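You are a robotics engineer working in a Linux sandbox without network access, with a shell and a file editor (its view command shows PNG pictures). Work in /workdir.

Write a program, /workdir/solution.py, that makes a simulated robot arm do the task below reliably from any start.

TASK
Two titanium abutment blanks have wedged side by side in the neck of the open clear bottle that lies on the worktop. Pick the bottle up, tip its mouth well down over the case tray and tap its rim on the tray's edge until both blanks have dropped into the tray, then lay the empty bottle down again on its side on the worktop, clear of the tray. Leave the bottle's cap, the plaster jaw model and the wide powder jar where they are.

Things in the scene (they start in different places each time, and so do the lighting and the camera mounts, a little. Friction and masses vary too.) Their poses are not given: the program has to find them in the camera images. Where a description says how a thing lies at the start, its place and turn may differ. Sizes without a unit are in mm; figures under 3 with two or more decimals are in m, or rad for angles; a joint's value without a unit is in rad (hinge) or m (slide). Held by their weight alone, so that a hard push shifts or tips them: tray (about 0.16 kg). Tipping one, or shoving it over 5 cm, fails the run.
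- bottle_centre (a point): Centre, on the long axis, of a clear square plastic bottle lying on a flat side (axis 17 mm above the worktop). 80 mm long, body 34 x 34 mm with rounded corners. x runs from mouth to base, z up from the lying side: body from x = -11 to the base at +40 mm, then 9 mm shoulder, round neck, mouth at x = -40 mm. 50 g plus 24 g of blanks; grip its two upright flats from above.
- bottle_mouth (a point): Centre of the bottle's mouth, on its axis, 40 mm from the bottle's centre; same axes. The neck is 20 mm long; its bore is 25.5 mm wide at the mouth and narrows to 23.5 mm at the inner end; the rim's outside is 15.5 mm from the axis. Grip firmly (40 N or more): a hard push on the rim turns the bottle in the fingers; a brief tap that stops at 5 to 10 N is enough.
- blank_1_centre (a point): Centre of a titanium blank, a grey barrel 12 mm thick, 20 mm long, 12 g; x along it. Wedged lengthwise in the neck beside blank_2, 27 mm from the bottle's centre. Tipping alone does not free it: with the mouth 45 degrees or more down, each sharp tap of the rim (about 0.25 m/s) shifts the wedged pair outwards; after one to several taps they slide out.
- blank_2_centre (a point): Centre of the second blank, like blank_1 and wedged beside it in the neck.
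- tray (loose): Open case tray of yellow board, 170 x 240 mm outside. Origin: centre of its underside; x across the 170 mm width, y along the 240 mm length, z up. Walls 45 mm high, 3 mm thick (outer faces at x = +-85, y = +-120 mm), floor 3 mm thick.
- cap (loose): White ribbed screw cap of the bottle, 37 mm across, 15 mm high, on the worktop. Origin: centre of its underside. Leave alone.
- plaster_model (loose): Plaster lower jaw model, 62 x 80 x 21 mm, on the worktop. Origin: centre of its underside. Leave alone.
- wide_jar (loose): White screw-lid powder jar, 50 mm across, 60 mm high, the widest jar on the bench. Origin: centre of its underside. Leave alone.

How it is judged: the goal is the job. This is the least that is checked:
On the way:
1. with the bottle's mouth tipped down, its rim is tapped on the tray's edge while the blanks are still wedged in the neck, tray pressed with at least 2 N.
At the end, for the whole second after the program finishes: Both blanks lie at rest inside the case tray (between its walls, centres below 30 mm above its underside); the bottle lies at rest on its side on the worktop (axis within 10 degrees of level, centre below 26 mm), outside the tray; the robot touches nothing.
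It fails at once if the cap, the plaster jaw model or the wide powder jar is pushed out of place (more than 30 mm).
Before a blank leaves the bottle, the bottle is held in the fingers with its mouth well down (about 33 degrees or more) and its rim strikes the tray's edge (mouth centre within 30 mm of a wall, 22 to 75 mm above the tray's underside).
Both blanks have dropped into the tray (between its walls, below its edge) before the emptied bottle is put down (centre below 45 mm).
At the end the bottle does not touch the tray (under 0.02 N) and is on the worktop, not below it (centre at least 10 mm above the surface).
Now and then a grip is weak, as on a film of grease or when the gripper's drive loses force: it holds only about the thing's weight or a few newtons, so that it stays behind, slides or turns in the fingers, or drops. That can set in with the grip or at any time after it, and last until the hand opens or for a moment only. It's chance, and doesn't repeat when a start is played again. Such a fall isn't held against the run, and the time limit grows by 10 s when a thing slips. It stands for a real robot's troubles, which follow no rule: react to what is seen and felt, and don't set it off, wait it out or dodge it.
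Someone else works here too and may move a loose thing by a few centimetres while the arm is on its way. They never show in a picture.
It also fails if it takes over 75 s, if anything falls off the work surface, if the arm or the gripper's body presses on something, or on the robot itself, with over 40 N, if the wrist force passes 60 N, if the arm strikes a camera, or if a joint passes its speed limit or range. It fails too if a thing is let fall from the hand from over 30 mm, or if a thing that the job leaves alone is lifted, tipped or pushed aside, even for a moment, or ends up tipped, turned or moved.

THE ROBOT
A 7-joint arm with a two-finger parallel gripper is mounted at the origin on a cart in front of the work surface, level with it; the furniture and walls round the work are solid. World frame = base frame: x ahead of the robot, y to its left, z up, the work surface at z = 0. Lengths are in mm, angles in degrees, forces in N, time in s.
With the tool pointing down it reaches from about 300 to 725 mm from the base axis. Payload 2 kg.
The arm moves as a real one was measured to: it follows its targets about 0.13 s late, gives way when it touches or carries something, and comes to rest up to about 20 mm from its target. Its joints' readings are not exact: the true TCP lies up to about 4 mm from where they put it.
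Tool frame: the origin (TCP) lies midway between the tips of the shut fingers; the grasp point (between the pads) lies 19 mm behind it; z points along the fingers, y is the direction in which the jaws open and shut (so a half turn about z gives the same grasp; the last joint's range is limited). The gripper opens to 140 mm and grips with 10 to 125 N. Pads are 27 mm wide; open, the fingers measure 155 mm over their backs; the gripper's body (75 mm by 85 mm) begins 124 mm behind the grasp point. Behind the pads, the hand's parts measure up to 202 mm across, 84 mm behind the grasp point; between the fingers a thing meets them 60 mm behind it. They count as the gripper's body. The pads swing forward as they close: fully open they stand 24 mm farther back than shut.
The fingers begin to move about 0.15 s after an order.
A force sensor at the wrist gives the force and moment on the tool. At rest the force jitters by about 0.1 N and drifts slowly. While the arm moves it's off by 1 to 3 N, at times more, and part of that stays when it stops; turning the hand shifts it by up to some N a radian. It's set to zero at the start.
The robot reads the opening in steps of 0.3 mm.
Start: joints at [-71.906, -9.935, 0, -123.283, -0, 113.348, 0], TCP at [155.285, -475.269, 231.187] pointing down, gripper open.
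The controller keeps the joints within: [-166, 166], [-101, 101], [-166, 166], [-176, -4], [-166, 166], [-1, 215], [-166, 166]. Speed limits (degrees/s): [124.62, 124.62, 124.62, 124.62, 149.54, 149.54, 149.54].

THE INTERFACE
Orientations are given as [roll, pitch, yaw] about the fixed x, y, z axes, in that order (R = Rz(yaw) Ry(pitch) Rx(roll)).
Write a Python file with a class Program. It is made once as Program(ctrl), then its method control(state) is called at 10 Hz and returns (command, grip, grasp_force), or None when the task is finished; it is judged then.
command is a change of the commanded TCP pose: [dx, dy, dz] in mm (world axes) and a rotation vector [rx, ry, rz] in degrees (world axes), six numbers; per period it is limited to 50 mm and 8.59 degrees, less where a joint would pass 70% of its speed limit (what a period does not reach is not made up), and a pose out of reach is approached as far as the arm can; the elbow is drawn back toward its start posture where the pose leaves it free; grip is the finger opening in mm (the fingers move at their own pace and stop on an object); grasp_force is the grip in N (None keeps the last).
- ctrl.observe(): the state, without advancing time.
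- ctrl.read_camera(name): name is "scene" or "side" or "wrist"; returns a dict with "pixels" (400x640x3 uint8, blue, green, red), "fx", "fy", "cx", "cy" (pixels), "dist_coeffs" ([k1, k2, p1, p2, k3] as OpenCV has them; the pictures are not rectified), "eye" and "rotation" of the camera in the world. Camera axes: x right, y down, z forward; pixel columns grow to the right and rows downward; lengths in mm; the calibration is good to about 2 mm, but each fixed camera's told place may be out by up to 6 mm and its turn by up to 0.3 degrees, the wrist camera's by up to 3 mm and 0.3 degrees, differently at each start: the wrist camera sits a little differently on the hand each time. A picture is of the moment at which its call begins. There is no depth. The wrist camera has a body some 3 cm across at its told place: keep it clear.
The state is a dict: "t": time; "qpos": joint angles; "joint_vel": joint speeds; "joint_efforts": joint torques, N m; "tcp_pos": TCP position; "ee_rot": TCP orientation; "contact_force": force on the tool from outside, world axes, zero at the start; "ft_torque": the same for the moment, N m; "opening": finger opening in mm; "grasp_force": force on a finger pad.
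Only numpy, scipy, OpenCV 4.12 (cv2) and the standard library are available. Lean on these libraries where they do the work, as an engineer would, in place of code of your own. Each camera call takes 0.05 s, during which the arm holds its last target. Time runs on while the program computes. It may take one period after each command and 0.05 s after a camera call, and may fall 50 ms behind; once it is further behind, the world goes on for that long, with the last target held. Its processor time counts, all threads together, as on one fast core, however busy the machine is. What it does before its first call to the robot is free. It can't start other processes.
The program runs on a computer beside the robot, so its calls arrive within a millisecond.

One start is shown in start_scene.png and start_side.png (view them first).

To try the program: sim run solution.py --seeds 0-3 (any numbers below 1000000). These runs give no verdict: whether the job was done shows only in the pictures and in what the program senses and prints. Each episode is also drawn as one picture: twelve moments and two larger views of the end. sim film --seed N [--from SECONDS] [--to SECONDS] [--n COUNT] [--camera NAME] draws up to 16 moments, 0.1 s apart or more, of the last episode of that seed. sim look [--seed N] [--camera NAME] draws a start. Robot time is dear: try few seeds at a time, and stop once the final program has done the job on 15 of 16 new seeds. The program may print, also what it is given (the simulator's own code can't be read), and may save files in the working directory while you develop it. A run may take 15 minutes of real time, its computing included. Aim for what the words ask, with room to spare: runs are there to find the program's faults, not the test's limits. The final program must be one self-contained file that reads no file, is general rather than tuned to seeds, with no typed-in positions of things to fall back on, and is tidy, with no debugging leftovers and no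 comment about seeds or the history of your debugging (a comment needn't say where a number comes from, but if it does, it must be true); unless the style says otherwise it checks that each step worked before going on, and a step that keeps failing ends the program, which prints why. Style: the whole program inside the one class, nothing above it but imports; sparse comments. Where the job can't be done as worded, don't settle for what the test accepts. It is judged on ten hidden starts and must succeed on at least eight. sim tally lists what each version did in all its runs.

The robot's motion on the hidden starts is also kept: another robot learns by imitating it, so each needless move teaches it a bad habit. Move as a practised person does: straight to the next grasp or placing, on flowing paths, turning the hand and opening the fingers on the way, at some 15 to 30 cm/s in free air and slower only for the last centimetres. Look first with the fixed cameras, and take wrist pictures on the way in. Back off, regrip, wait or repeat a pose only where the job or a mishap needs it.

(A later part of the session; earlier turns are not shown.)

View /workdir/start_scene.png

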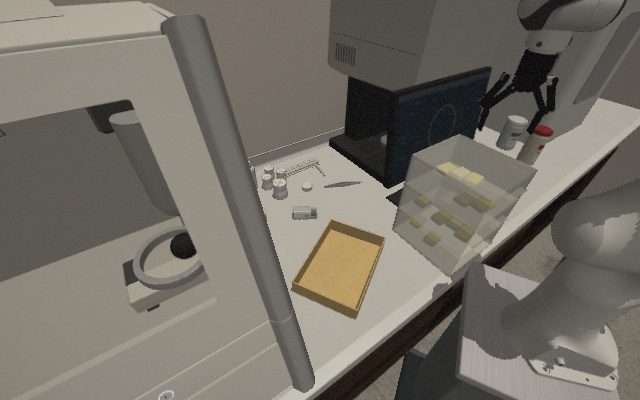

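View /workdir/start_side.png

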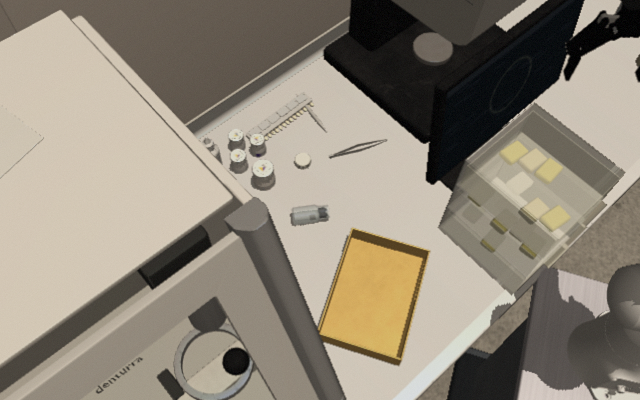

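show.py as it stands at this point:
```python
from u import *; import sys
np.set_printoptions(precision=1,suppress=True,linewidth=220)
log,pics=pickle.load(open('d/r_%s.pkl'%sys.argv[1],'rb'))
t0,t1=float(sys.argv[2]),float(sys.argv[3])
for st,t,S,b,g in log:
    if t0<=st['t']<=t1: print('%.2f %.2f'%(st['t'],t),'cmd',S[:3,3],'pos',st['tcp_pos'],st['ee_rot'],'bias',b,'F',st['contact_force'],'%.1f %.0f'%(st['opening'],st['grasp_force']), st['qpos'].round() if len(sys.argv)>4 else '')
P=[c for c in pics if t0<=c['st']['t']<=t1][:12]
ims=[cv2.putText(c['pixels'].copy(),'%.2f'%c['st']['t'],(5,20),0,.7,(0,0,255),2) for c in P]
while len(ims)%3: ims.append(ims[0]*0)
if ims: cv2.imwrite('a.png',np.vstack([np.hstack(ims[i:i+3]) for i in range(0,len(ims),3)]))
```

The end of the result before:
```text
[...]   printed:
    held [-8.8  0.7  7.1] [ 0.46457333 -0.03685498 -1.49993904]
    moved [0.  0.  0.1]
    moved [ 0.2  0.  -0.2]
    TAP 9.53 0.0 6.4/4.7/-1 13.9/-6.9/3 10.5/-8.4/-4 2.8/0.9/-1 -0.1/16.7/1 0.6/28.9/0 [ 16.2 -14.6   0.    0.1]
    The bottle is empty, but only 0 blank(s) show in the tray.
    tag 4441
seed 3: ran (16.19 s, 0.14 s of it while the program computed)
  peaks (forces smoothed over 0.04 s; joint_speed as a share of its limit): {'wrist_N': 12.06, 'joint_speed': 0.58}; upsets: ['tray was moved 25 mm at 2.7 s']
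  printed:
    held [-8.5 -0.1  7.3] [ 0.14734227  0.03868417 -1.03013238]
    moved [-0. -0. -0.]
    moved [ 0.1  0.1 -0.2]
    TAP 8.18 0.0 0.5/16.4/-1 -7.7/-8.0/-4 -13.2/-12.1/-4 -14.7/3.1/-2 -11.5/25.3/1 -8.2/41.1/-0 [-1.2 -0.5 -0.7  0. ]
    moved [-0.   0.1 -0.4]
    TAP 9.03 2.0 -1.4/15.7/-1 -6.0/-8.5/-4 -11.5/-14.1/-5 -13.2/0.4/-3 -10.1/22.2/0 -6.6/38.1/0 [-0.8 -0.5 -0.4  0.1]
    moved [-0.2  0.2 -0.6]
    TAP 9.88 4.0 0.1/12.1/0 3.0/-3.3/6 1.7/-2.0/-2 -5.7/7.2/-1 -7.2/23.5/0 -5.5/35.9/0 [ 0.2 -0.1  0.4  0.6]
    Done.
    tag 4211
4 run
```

```bash
cd /workdir; python3 show.py 4441 5 15 | sed 's/bias/b/' | sed -n 1,62p; cp a.png b.png;  python3 show.py 4211 6.5 17 | sed -n 1,40p
```

View /workdir/b.png

View /workdir/a.png

```text
5.08 5.08 cmd [725.3 -59.6   9.2] pos [720.7 -62.1   5.7] [179.3  -0.6 -40.9] b [ 5.5 -1.3  5.6 -0.7 -0.6 -0.7] F [ 0.2  0.5 -0.4] 44.0 0 
5.17 5.22 cmd [724.7 -58.4  16.9] pos [721.8 -62.1   6.7] [179.3  -0.7 -41. ] b [ 4.9 -0.2  4.7 -0.4 -0.6 -0.8] F [0.4 0.3 0.2] 31.4 60 
5.33 5.33 cmd [724.2 -57.3  28.4] pos [721.5 -62.3   6.2] [179.3  -0.7 -41.2] b [ 4.4  0.9  4.4 -0.2 -0.6 -0.9] F [ 0.2  0.4 -0.9] 31.4 60 
5.42 5.42 cmd [719.2 -56.6  44.8] pos [722.2 -61.3   7. ] [179.5  -0.6 -41.5] b [ 3.9  1.5  5.  -0.  -0.5 -0.9] F [-0.4  1.  -1.4] 31.4 60 
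5.53 5.53 cmd [708.2 -56.   61.1] pos [724.8 -60.5  12.2] [179.9  -0.8 -41.8] b [ 3.2  1.8  5.8  0.1 -0.5 -0.8] F [-1.5  0.4 -2.1] 31.4 60 
5.62 5.62 cmd [690.8 -55.3  75.6] pos [728.5 -60.8  24.1] [-179.6   -1.5  -42.2] b [ 2.1  2.1  6.2  0.1 -0.4 -0.8] F [ 0.9  0.3 -1.1] 31.4 60 
5.72 5.78 cmd [663.1 -54.4  91.8] pos [726.8 -60.9  40.5] [-179.6   -2.5  -43.4] b [ 0.9  2.2  6.3  0.1 -0.3 -0.8] F [ 2.3 -1.2  0.1] 31.4 60 
5.88 5.88 cmd [648.  -54.2  98.6] pos [714.3 -55.4  65.2] [-179.4   -4.5  -46.3] b [-0.4  2.1  6.3  0.1 -0.3 -0.8] F [ 1.8 -2.   0.3] 31.4 60 
5.97 5.97 cmd [635.7 -54.  102.3] pos [702.3 -54.1  78. ] [-179.6   -7.3  -48.6] b [-2.   1.9  6.2  0.  -0.3 -0.8] F [ 0.4  0.7 -0.4] 31.4 60 
6.08 6.08 cmd [623.6 -54.  105.2] pos [686.4 -53.6  87.2] [179.9 -10.9 -50.2] b [-4.2  1.6  6.   0.  -0.3 -0.8] F [-1.2  0.3  1.7] 31.4 60 
6.17 6.17 cmd [611.1 -54.1 108.2] pos [669.5 -53.1  93. ] [179.3 -14.7 -50.9] b [-6.7  1.3  5.9  0.1 -0.4 -0.8] F [0.3 1.5 0.5] 31.4 60 
6.28 6.28 cmd [598.8 -54.1 111.4] pos [653.2 -53.4  95.9] [178.9 -18.5 -51.1] b [-9.1  1.   6.1  0.2 -0.5 -0.9] F [-0.1 -1.5 -0.2] 31.4 60 
6.38 6.38 cmd [587.2 -54.  114.7] pos [637.7 -54.6  97.6] [178.5 -22.2 -51.2] b [-10.8   0.9   6.4   0.4  -0.6  -0.9] F [-0.2  1.6 -0.8] 31.4 60 
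6.47 6.47 cmd [576.2 -53.6 118.3] pos [623.  -55.9  99.1] [178.4 -25.9 -51.3] b [-11.8   0.9   6.9   0.6  -0.7  -0.9] F [1.  1.4 0.5] 31.4 60 
6.58 6.58 cmd [565.8 -53.1 122. ] pos [609.2 -56.5 101.2] [178.3 -29.4 -51.3] b [-12.3   1.1   7.6   0.8  -0.8  -0.9] F [ 0.8  0.1 -1.9] 31.4 60 
6.67 6.67 cmd [555.6 -52.7 125.8] pos [596.7 -55.6 103.8] [178.5 -32.8 -51.4] b [-12.5   1.2   8.3   0.9  -0.9  -0.9] F [-0.7 -0.  -1.5] 31.4 60 
6.78 6.78 cmd [545.6 -52.6 129.7] pos [586.  -53.2 106.1] [179.2 -36.  -51.5] b [-12.6   1.1   9.1   0.9  -1.   -0.9] F [ 0.6  1.6 -0.8] 31.4 60 
6.88 6.88 cmd [535.9 -52.6 133.7] pos [574.2 -52.3 108.2] [179.5 -39.1 -51.7] b [-12.4   0.8  10.    0.9  -1.1  -0.9] F [ 0.6 -0.   1.8] 31.4 60 
6.97 6.97 cmd [528.5 -52.6 137.1] pos [562.2 -52.  110.7] [179.5 -42.3 -51.8] b [-11.9   0.6  11.1   0.8  -1.2  -0.9] F [-0.8 -0.3 -0.9] 31.4 60 
7.08 7.08 cmd [524.3 -52.8 139.7] pos [550.8 -51.3 113.9] [179.3 -45.7 -51.8] b [-11.2   0.2  12.2   0.7  -1.3  -0.8] F [-0.   0.9 -0.7] 31.4 60 
7.17 7.17 cmd [523.3 -53.3 141.7] pos [540.9 -50.3 116.9] [179.2 -48.6 -51.8] b [-10.   -0.3  13.4   0.6  -1.6  -0.7] F [-0.   1.  -0.7] 31.4 60 
7.28 7.28 cmd [525.  -54.2 143.1] pos [533.9 -49.6 119.6] [179.2 -50.8 -51.9] b [-8.4 -1.2 14.9  0.4 -1.8 -0.6] F [-0.9 -0.   0.5] 31.4 60 
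7.38 7.38 cmd [526.6 -55.  144.6] pos [530.5 -49.9 121.8] [179.3 -52.1 -51.9] b [-6.7 -2.1 16.4  0.1 -2.2 -0.5] F [-1.3  1.4 -0.3] 31.4 60 
7.47 7.47 cmd [527.6 -55.5 145.8] pos [530.8 -51.6 124.2] [179.5 -52.8 -51.9] b [-5.7 -2.5 17.5 -0.3 -2.7 -0.4] F [-0.3 -0.2 -0.4] 31.4 60 
7.58 7.62 cmd [531.5 -58.6 145.9] pos [532.4 -53.3 126.8] [179.6 -53.4 -52. ] b [-5.7 -2.2 17.6 -0.6 -3.  -0.3] F [0.2 0.4 0.2] 31.4 60 
7.72 7.72 cmd [535.7 -62.  145.6] pos [534.5 -55.  129.4] [179.9 -54.1 -52.1] b [-5.9 -1.7 17.3 -0.8 -3.1 -0.3] F [-0.4  0.2 -1.3] 31.4 60 
7.83 7.83 cmd [540.2 -66.  144.7] pos [536.4 -55.9 131.5] [-179.9  -54.6  -52.1] b [-5.9 -1.6 16.5 -0.9 -3.2 -0.3] F [-0.9  0.2  0. ] 31.4 60 
7.92 7.92 cmd [543.  -68.5 143.5] pos [538.5 -57.6 133.3] [-179.7  -55.1  -52. ] b [-5.8 -1.8 15.3 -0.9 -3.1 -0.3] F [-0.7  0.8  0. ] 31.4 60 
8.03 8.03 cmd [544.1 -68.9 142. ] pos [540.1 -61.2 134.7] [-179.6  -55.4  -52. ] b [-5.2 -1.7 13.7 -0.8 -3.  -0.4] F [-0.4  0.8  0.1] 31.4 60 
8.12 8.12 cmd [545.3 -68.4 140.1] pos [540.9 -65.6 135.6] [-179.8  -55.6  -52.1] b [-4.1 -1.2 11.8 -0.7 -2.9 -0.4] F [0.1 0.6 0.5] 31.4 60 
8.22 8.22 cmd [547.3 -67.7 137.8] pos [541.2 -68.5 135.9] [-179.8  -55.7  -52.2] b [-2.  -0.5  9.6 -0.6 -2.8 -0.4] F [-0.5  0.1 -0.2] 31.4 60 
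8.32 8.32 cmd [549.6 -67.1 135.6] pos [541.6 -69.1 135.8] [-179.8  -55.7  -52.3] b [ 0.3  0.1  7.3 -0.4 -2.6 -0.4] F [-0.4  0.6 -0.3] 31.4 60 
8.43 8.43 cmd [551.6 -66.6 133.5] pos [542.7 -68.8 135.2] [-179.9  -55.7  -52.3] b [ 2.2  0.6  5.2 -0.3 -2.4 -0.3] F [ 0.1  0.3 -0.2] 31.4 60 
8.53 8.53 cmd [553.1 -66.2 131.8] pos [544.3 -68.6 133.9] [-180.   -55.6  -52.2] b [ 3.8  1.   3.5 -0.1 -2.3 -0.3] F [ 0.1  0.4 -0.2] 31.4 60 
8.62 8.62 cmd [554.1 -65.9 130.7] pos [546.3 -68.4 132. ] [179.9 -55.5 -52.1] b [ 4.7  1.3  2.4  0.  -2.2 -0.2] F [-0.2  0.3 -0.6] 31.4 60 
8.72 8.72 cmd [563.1 -65.9  94.7] pos [548.2 -68.2 129.9] [179.8 -55.4 -52. ] b [ 4.7  1.3  2.4  0.  -2.2 -0.2] F [ 0.7  0.4 -1.2] 31.4 60 
8.82 8.82 cmd [571.1 -65.9  58.7] pos [551.1 -67.8 127.2] [-180.   -55.4  -52. ] b [ 4.7  1.3  2.4  0.  -2.2 -0.2] F [-0.8  0.2  1.7] 31.4 60 
8.93 8.93 cmd [562.1 -65.9  56.7] pos [556.9 -67.5 116.1] [-178.9  -55.9  -52.4] b [ 4.7  1.3  2.4  0.  -2.2 -0.2] F [-1.   1.2  1.9] 31.4 60 
9.03 9.03 cmd [542.1 -65.9  92.7] pos [560.4 -68.4  91.3] [-178.7  -55.9  -52.6] b [ 4.7  1.3  2.4  0.  -2.2 -0.2] F [-0.5 -0.6 -0.6] 31.4 60 
9.12 9.12 cmd [530.1 -65.9 120.7] pos [566.5 -72.6  80.1] [-179.5  -57.   -52.1] b [ 4.7  1.3  2.4  0.  -2.2 -0.2] F [ 5.4 -3.9  3.2] 31.4 60 
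9.22 9.22 cmd [532.1 -65.9 122.7] pos [563.6 -71.2  78.3] [-179.5  -56.4  -52.5] b [ 4.7  1.3  2.4  0.  -2.2 -0.2] F [ 1.5  0.5 -3.8] 31.4 60 
9.32 9.32 cmd [539.1 -65.9 122.7] pos [556.2 -70.5  87.5] [-179.8  -55.8  -52.6] b [ 4.7  1.3  2.4  0.  -2.2 -0.2] F [ 0.5  0.9 -1. ] 31.4 60 
9.43 9.43 cmd [549.1 -65.9 122.7] pos [553.4 -68.9 103.3] [-179.   -55.9  -52.9] b [ 4.7  1.3  2.4  0.  -2.2 -0.2] F [-0.4  1.7  1.5] 31.4 60 
9.53 9.57 cmd [554.4 -65.  131.6] pos [554.1 -68.1 115.6] [-178.1  -56.2  -53.3] b [ 2.9  1.5  5.1  0.1 -1.7 -0.4] F [-1.3 -0.3  0. ] 31.4 60 
9.68 9.68 cmd [555.8 -63.7 131.3] pos [555.6 -67.4 119.7] [-178.1  -56.   -53.2] b [ 1.1  1.5  7.6  0.2 -1.2 -0.5] F [-0.8  0.6 -0.3] 31.4 60 
9.78 9.78 cmd [559.3 -62.  129.9] pos [555.2 -66.1 117.5] [-179.4  -54.4  -52.5] b [-0.1  1.4 10.2  0.3 -1.  -0.5] F [-1.   0.  -0.9] 31.4 60 
9.88 9.88 cmd [563.3 -60.7 127.7] pos [557.2 -63.6 116.2] [179.7 -51.8 -51.9] b [-1.   0.9 12.3  0.2 -1.1 -0.4] F [-0.9  1.4 -0.9] 31.4 60 
9.97 9.97 cmd [567.5 -59.4 124.9] pos [560.5 -61.3 115.3] [179.3 -48.6 -51.7] b [-1.9  0.2 13.8  0.  -1.4 -0.4] F [-0.1  0.3  0.7] 31.4 60 
10.07 10.07 cmd [571.7 -58.  121.3] pos [564.5 -60.5 114.9] [179.3 -45.1 -51.8] b [-2.6 -0.3 14.5 -0.2 -1.7 -0.3] F [-0.2  0.2  0.5] 31.4 60 
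10.18 10.18 cmd [576.2 -56.2 117. ] pos [568.5 -60.5 114.1] [179.5 -41.7 -51.9] b [-3.2 -0.4 14.5 -0.4 -1.9 -0.3] F [-0.   0.3  0.3] 31.4 60 
10.28 10.28 cmd [581.  -54.1 112.1] pos [571.5 -60.4 113.5] [179.8 -38.3 -52.1] b [-3.3 -0.1 13.9 -0.5 -2.1 -0.3] F [ 0.2 -0.2 -0.3] 31.4 60 
10.38 10.38 cmd [586.4 -51.8 106.4] pos [573.5 -59.2 113. ] [-179.9  -35.1  -52.2] b [-2.9  0.2 12.5 -0.7 -2.2 -0.2] F [-0.9 -0.2  0.4] 31.4 60 
10.47 10.47 cmd [592.3 -49.6 100.2] pos [575.5 -56.9 111.5] [-179.7  -31.7  -52.2] b [-2.   0.5 10.6 -0.9 -2.3 -0.2] F [-1.   0.2 -0.1] 31.4 60 
10.57 10.57 cmd [598.7 -47.6  93.8] pos [578.3 -54.1 108.2] [-179.6  -28.3  -52.2] b [-0.6  0.6  8.5 -1.  -2.3 -0.2] F [-0.4  0.8 -0.5] 31.4 60 
10.68 10.68 cmd [605.2 -45.8  87.6] pos [582.5 -51.  103. ] [-179.6  -24.7  -52.1] b [ 0.9  0.5  6.6 -1.1 -2.3 -0.2] F [ 0.2  1.3 -0.7] 31.4 60 
10.78 10.78 cmd [611.3 -44.1  81.8] pos [589.7 -48.4  97. ] [-179.2  -21.3  -52.1] b [ 2.   0.3  5.  -1.3 -2.2 -0.3] F [0.3 0.8 0. ] 31.4 60 
10.88 10.88 cmd [616.8 -42.2  76.4] pos [597.6 -47.8  90.2] [-178.9  -18.1  -52. ] b [ 2.5  0.3  3.9 -1.4 -2.1 -0.3] F [-0.9  0.4  0.9] 31.4 60 
10.97 10.97 cmd [621.9 -40.   71.7] pos [604.  -48.1  83.1] [-179.1  -14.8  -52. ] b [ 2.8  0.8  3.3 -1.5 -1.9 -0.4] F [0.1 0.8 0.4] 31.4 60 
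11.07 11.07 cmd [625.7 -37.9  65.4] pos [609.6 -47.6  76.7] [-179.4  -11.5  -52. ] b [ 3.   1.5  3.1 -1.4 -1.7 -0.4] F [ 0.2 -0.   0.9] 31.4 60 
11.18 11.18 cmd [627.9 -36.2  56.6] pos [615.1 -46.3  71.1] [-179.7   -8.3  -52. ] b [ 3.1  2.3  3.2 -1.4 -1.6 -0.4] F [-0.1  0.5 -0.1] 31.4 60 
11.28 11.28 cmd [628.5 -35.1  45. ] pos [620.8 -45.3  65.3] [-179.9   -5.6  -51.9] b [ 2.8  3.1  3.3 -1.2 -1.5 -0.4] F [0.4 0.8 0.9] 31.4 60 
11.38 11.38 cmd [627.9 -34.2  32.6] pos [625.9 -44.6  57.3] [-179.9   -3.8  -51.9] b [ 2.2  4.   3.5 -1.  -1.3 -0.4] F [ 0.7 -1.8  0.1] 31.4 60 
6.53 6.53 cmd [553.  -52.7 125.3] pos [577.  -60.3 104.7] [179. -33. -43.] bias [-9.2  1.6  6.9  1.4 -0.3 -0.4] F [-1.9 -0.6 -1.9] 31.4 60 
6.62 6.62 cmd [546.9 -51.5 129.4] pos [569.9 -56.8 107.4] [179.7 -36.  -43.2] bias [-8.4  1.7  7.8  1.4 -0.3 -0.4] F [ 0.1  1.3 -0.3] 31.4 60 
6.72 6.72 cmd [540.9 -50.8 133.7] pos [562.6 -52.8 109.6] [-179.7  -39.   -43.3] bias [-7.6  1.3  8.9  1.3 -0.3 -0.4] F [ 0.3  0.7 -1.5] 31.4 60 
6.83 6.83 cmd [536.4 -50.6 137.4] pos [554.9 -50.9 112.3] [-179.7  -42.2  -43.4] bias [-6.6  0.8 10.2  1.1 -0.5 -0.4] F [-0.6 -0.1 -1.8] 31.4 60 
6.92 6.92 cmd [534.1 -50.7 140.2] pos [547.6 -49.6 115.6] [-179.8  -45.6  -43.4] bias [-5.5  0.2 11.4  0.9 -0.6 -0.4] F [-0.1  0.3 -1.2] 31.4 60 
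7.03 7.03 cmd [534.  -51.2 142.2] pos [541.3 -48.4 119. ] [180.  -48.6 -43.5] bias [-4.1 -0.6 12.7  0.8 -0.8 -0.3] F [ 0.3 -0.5 -1.9] 31.4 60 
7.12 7.12 cmd [535.7 -52.2 143.5] pos [536.8 -47.7 122.1] [179.9 -50.9 -43.4] bias [-2.4 -1.6 14.   0.5 -1.1 -0.2] F [-0.1  0.6 -2.8] 31.4 60 
7.22 7.22 cmd [537.2 -53.  144.5] pos [534.9 -48.2 124.9] [179.9 -52.3 -43.4] bias [-0.9 -2.4 15.   0.2 -1.4 -0.1] F [-0.3  0.6 -1.9] 31.4 60 
7.33 7.38 cmd [544.8 -53.3 107.9] pos [535.5 -49.7 127.4] [179.9 -53.  -43.3] bias [-0.9 -2.4 15.   0.2 -1.4 -0.1] F [-0.7 -0.3 -1.2] 31.4 60 
7.47 7.47 cmd [552.8 -53.3  71.9] pos [538.6 -52.1 130.7] [-179.8  -54.2  -43.4] bias [-0.9 -2.4 15.   0.2 -1.4 -0.1] F [0.6 0.7 0.8] 31.4 60 
7.58 7.58 cmd [543.8 -53.3  69.9] pos [542.2 -54.4 125.6] [-178.6  -55.6  -43.9] bias [-0.9 -2.4 15.   0.2 -1.4 -0.1] F [0.2 0.3 1.3] 31.4 60 
7.67 7.67 cmd [523.8 -53.3 105.9] pos [540.6 -57.6 103.6] [-178.4  -55.9  -44.2] bias [-0.9 -2.4 15.   0.2 -1.4 -0.1] F [-0.7 -2.  -1. ] 31.4 60 
7.78 7.78 cmd [511.8 -53.3 133.9] pos [533.2 -59.5  78.9] [-179.8  -54.9  -43.7] bias [-0.9 -2.4 15.   0.2 -1.4 -0.1] F [-0.7 -2.9 -4.2] 31.4 60 
7.88 7.88 cmd [513.8 -53.3 135.9] pos [528.2 -58.5  74.5] [179.4 -54.2 -43.4] bias [-0.9 -2.4 15.   0.2 -1.4 -0.1] F [-0.6 -1.2 -3.7] 31.4 60 
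7.97 7.97 cmd [520.8 -53.3 135.9] pos [526.7 -56.4  89.7] [179.2 -54.3 -43.4] bias [-0.9 -2.4 15.   0.2 -1.4 -0.1] F [-1.1  0.5 -2. ] 31.4 60 
8.07 8.07 cmd [530.8 -53.3 135.9] pos [529.3 -53.3 112.3] [-179.6  -55.3  -43.9] bias [-0.9 -2.4 15.   0.2 -1.4 -0.1] F [ 0.7 -0.1  0.5] 31.4 60 
8.18 8.22 cmd [545.3 -53.  107.3] pos [531.9 -52.6 128.5] [-178.4  -56.3  -44.4] bias [-0.9 -2.4 15.   0.2 -1.4 -0.1] F [-0.7 -0.7 -0. ] 31.4 60 
8.32 8.32 cmd [553.3 -53.   70.3] pos [533.4 -55.4 133.2] [-178.   -56.5  -44.8] bias [-0.9 -2.4 15.   0.2 -1.4 -0.1] F [-0.4 -0.5  0.5] 31.4 60 
8.43 8.43 cmd [544.3 -53.   68.3] pos [535.6 -55.8 124.3] [-178.2  -56.4  -44.3] bias [-0.9 -2.4 15.   0.2 -1.4 -0.1] F [-0.8 -1.2  1.7] 31.4 60 
8.53 8.53 cmd [524.3 -53.  105.3] pos [539.  -56.4 103.5] [-178.   -56.2  -44.3] bias [-0.9 -2.4 15.   0.2 -1.4 -0.1] F [ 1.2 -0.7 -0.7] 31.4 60 
8.62 8.62 cmd [512.3 -53.  134. ] pos [535.2 -57.8  78.9] [-179.5  -55.1  -43.6] bias [-0.9 -2.4 15.   0.2 -1.4 -0.1] F [ 0.9 -1.1 -3.5] 31.4 60 
8.72 8.72 cmd [514.3 -53.  136.1] pos [530.3 -57.4  73. ] [179.5 -54.4 -43.2] bias [-0.9 -2.4 15.   0.2 -1.4 -0.1] F [ 0.2 -0.2 -5.5] 31.4 60 
8.82 8.82 cmd [521.3 -53.  136.1] pos [528.7 -55.8  87.5] [179.2 -54.5 -43.2] bias [-0.9 -2.4 15.   0.2 -1.4 -0.1] F [-1.4  0.3 -2.7] 31.4 60 
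8.93 8.93 cmd [531.3 -53.  136.1] pos [531.2 -52.9 109.6] [-179.7  -55.4  -43.6] bias [-0.9 -2.4 15.   0.2 -1.4 -0.1] F [ 0.7 -0.4  0. ] 31.4 60 
9.03 9.07 cmd [546.7 -51.8 107.2] pos [534.  -52.3 125.9] [-178.4  -56.3  -44.2] bias [-0.9 -2.4 15.   0.2 -1.4 -0.1] F [0.5 0.7 0.1] 31.4 60 
9.18 9.18 cmd [554.7 -51.8  69.3] pos [535.7 -55.1 130.9] [-178.1  -56.5  -44.6] bias [-0.9 -2.4 15.   0.2 -1.4 -0.1] F [-0.2 -0.5  0.7] 31.4 60 
9.28 9.28 cmd [545.7 -51.8  67.2] pos [538.3 -55.2 122.2] [-178.2  -56.5  -43.9] bias [-0.9 -2.4 15.   0.2 -1.4 -0.1] F [-1.6 -0.4  1.1] 31.4 60 
9.38 9.38 cmd [525.7 -51.8 105.1] pos [541.8 -55.1 100.7] [-178.   -56.2  -43.9] bias [-0.9 -2.4 15.   0.2 -1.4 -0.1] F [-1.6  0.4  0.1] 31.4 60 
9.47 9.47 cmd [513.7 -51.8 134.7] pos [544.5 -58.4  85.4] [-179.1  -56.6  -43.5] bias [-0.9 -2.4 15.   0.2 -1.4 -0.1] F [ 1.  -3.9  5.7] 31.4 60 
9.57 9.57 cmd [515.7 -51.8 136.8] pos [543.4 -57.2  86.7] [-179.4  -56.3  -43.6] bias [-0.9 -2.4 15.   0.2 -1.4 -0.1] F [ 0.8 -0.8 -1.9] 31.4 60 
9.68 9.68 cmd [522.7 -51.8 136.8] pos [536.9 -54.2  95.5] [179.9 -55.4 -43.2] bias [-0.9 -2.4 15.   0.2 -1.4 -0.1] F [-0.8 -0.8 -0.9] 31.4 60 
9.78 9.78 cmd [532.7 -51.8 136.8] pos [535.1 -51.9 112. ] [-179.3  -55.8  -43.4] bias [-0.9 -2.4 15.   0.2 -1.4 -0.1] F [-0.9  0.7  0.4] 31.4 60 
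9.88 9.93 cmd [539.2 -52.9 143.1] pos [536.3 -51.7 124.6] [-178.4  -56.4  -43.8] bias [-0.7 -1.9 15.4  0.3 -0.9 -0.3] F [-0.9 -0.3  0.1] 31.4 60 
10.03 10.03 cmd [542.2 -52.4 140.5] pos [537.4 -54.4 128.6] [-178.3  -56.2  -44.1] bias [-0.4 -0.8 15.6  0.4 -0.4 -0.5] F [-1.4  0.6 -1.9] 31.4 60 
10.12 10.12 cmd [546.8 -52.  136.9] pos [537.  -55.4 126.9] [-179.4  -54.5  -43.9] bias [ 0.3  0.5 15.9  0.5 -0.1 -0.4] F [-1.4  0.6 -1.8] 31.4 60 
10.22 10.22 cmd [551.4 -52.2 132.6] pos [539.8 -54.  126.2] [180.  -52.  -43.7] bias [ 0.7  1.2 16.   0.5 -0.2 -0.3] F [-0.4 -0.2 -0.9] 31.4 60 
10.32 10.32 cmd [555.7 -53.1 127.9] pos [543.6 -52.1 125.4] [179.7 -48.9 -43.5] bias [ 0.8  1.2 15.5  0.3 -0.4 -0.1] F [-1.1 -0.6 -1.3] 31.4 60 
10.43 10.43 cmd [559.9 -54.3 122.6] pos [547.6 -51.7 125. ] [179.8 -45.5 -43.5] bias [ 0.8  1.  14.5  0.2 -0.6 -0. ] F [-1.6 -0.3 -1.4] 31.4 60 
10.53 10.53 cmd [564.3 -55.3 116.7] pos [551.1 -53.3 123.6] [179.9 -42.2 -43.5] bias [ 0.9  0.9 12.9  0.  -0.8  0. ] F [-0.9  0.2 -0.5] 31.4 60 
10.62 10.62 cmd [568.9 -56.  110.6] pos [554.1 -55.3 120.2] [179.9 -38.8 -43.5] bias [ 1.3  1.1 11.1 -0.1 -0.9  0.1] F [-0.8 -0.9 -2. ] 31.4 60
```

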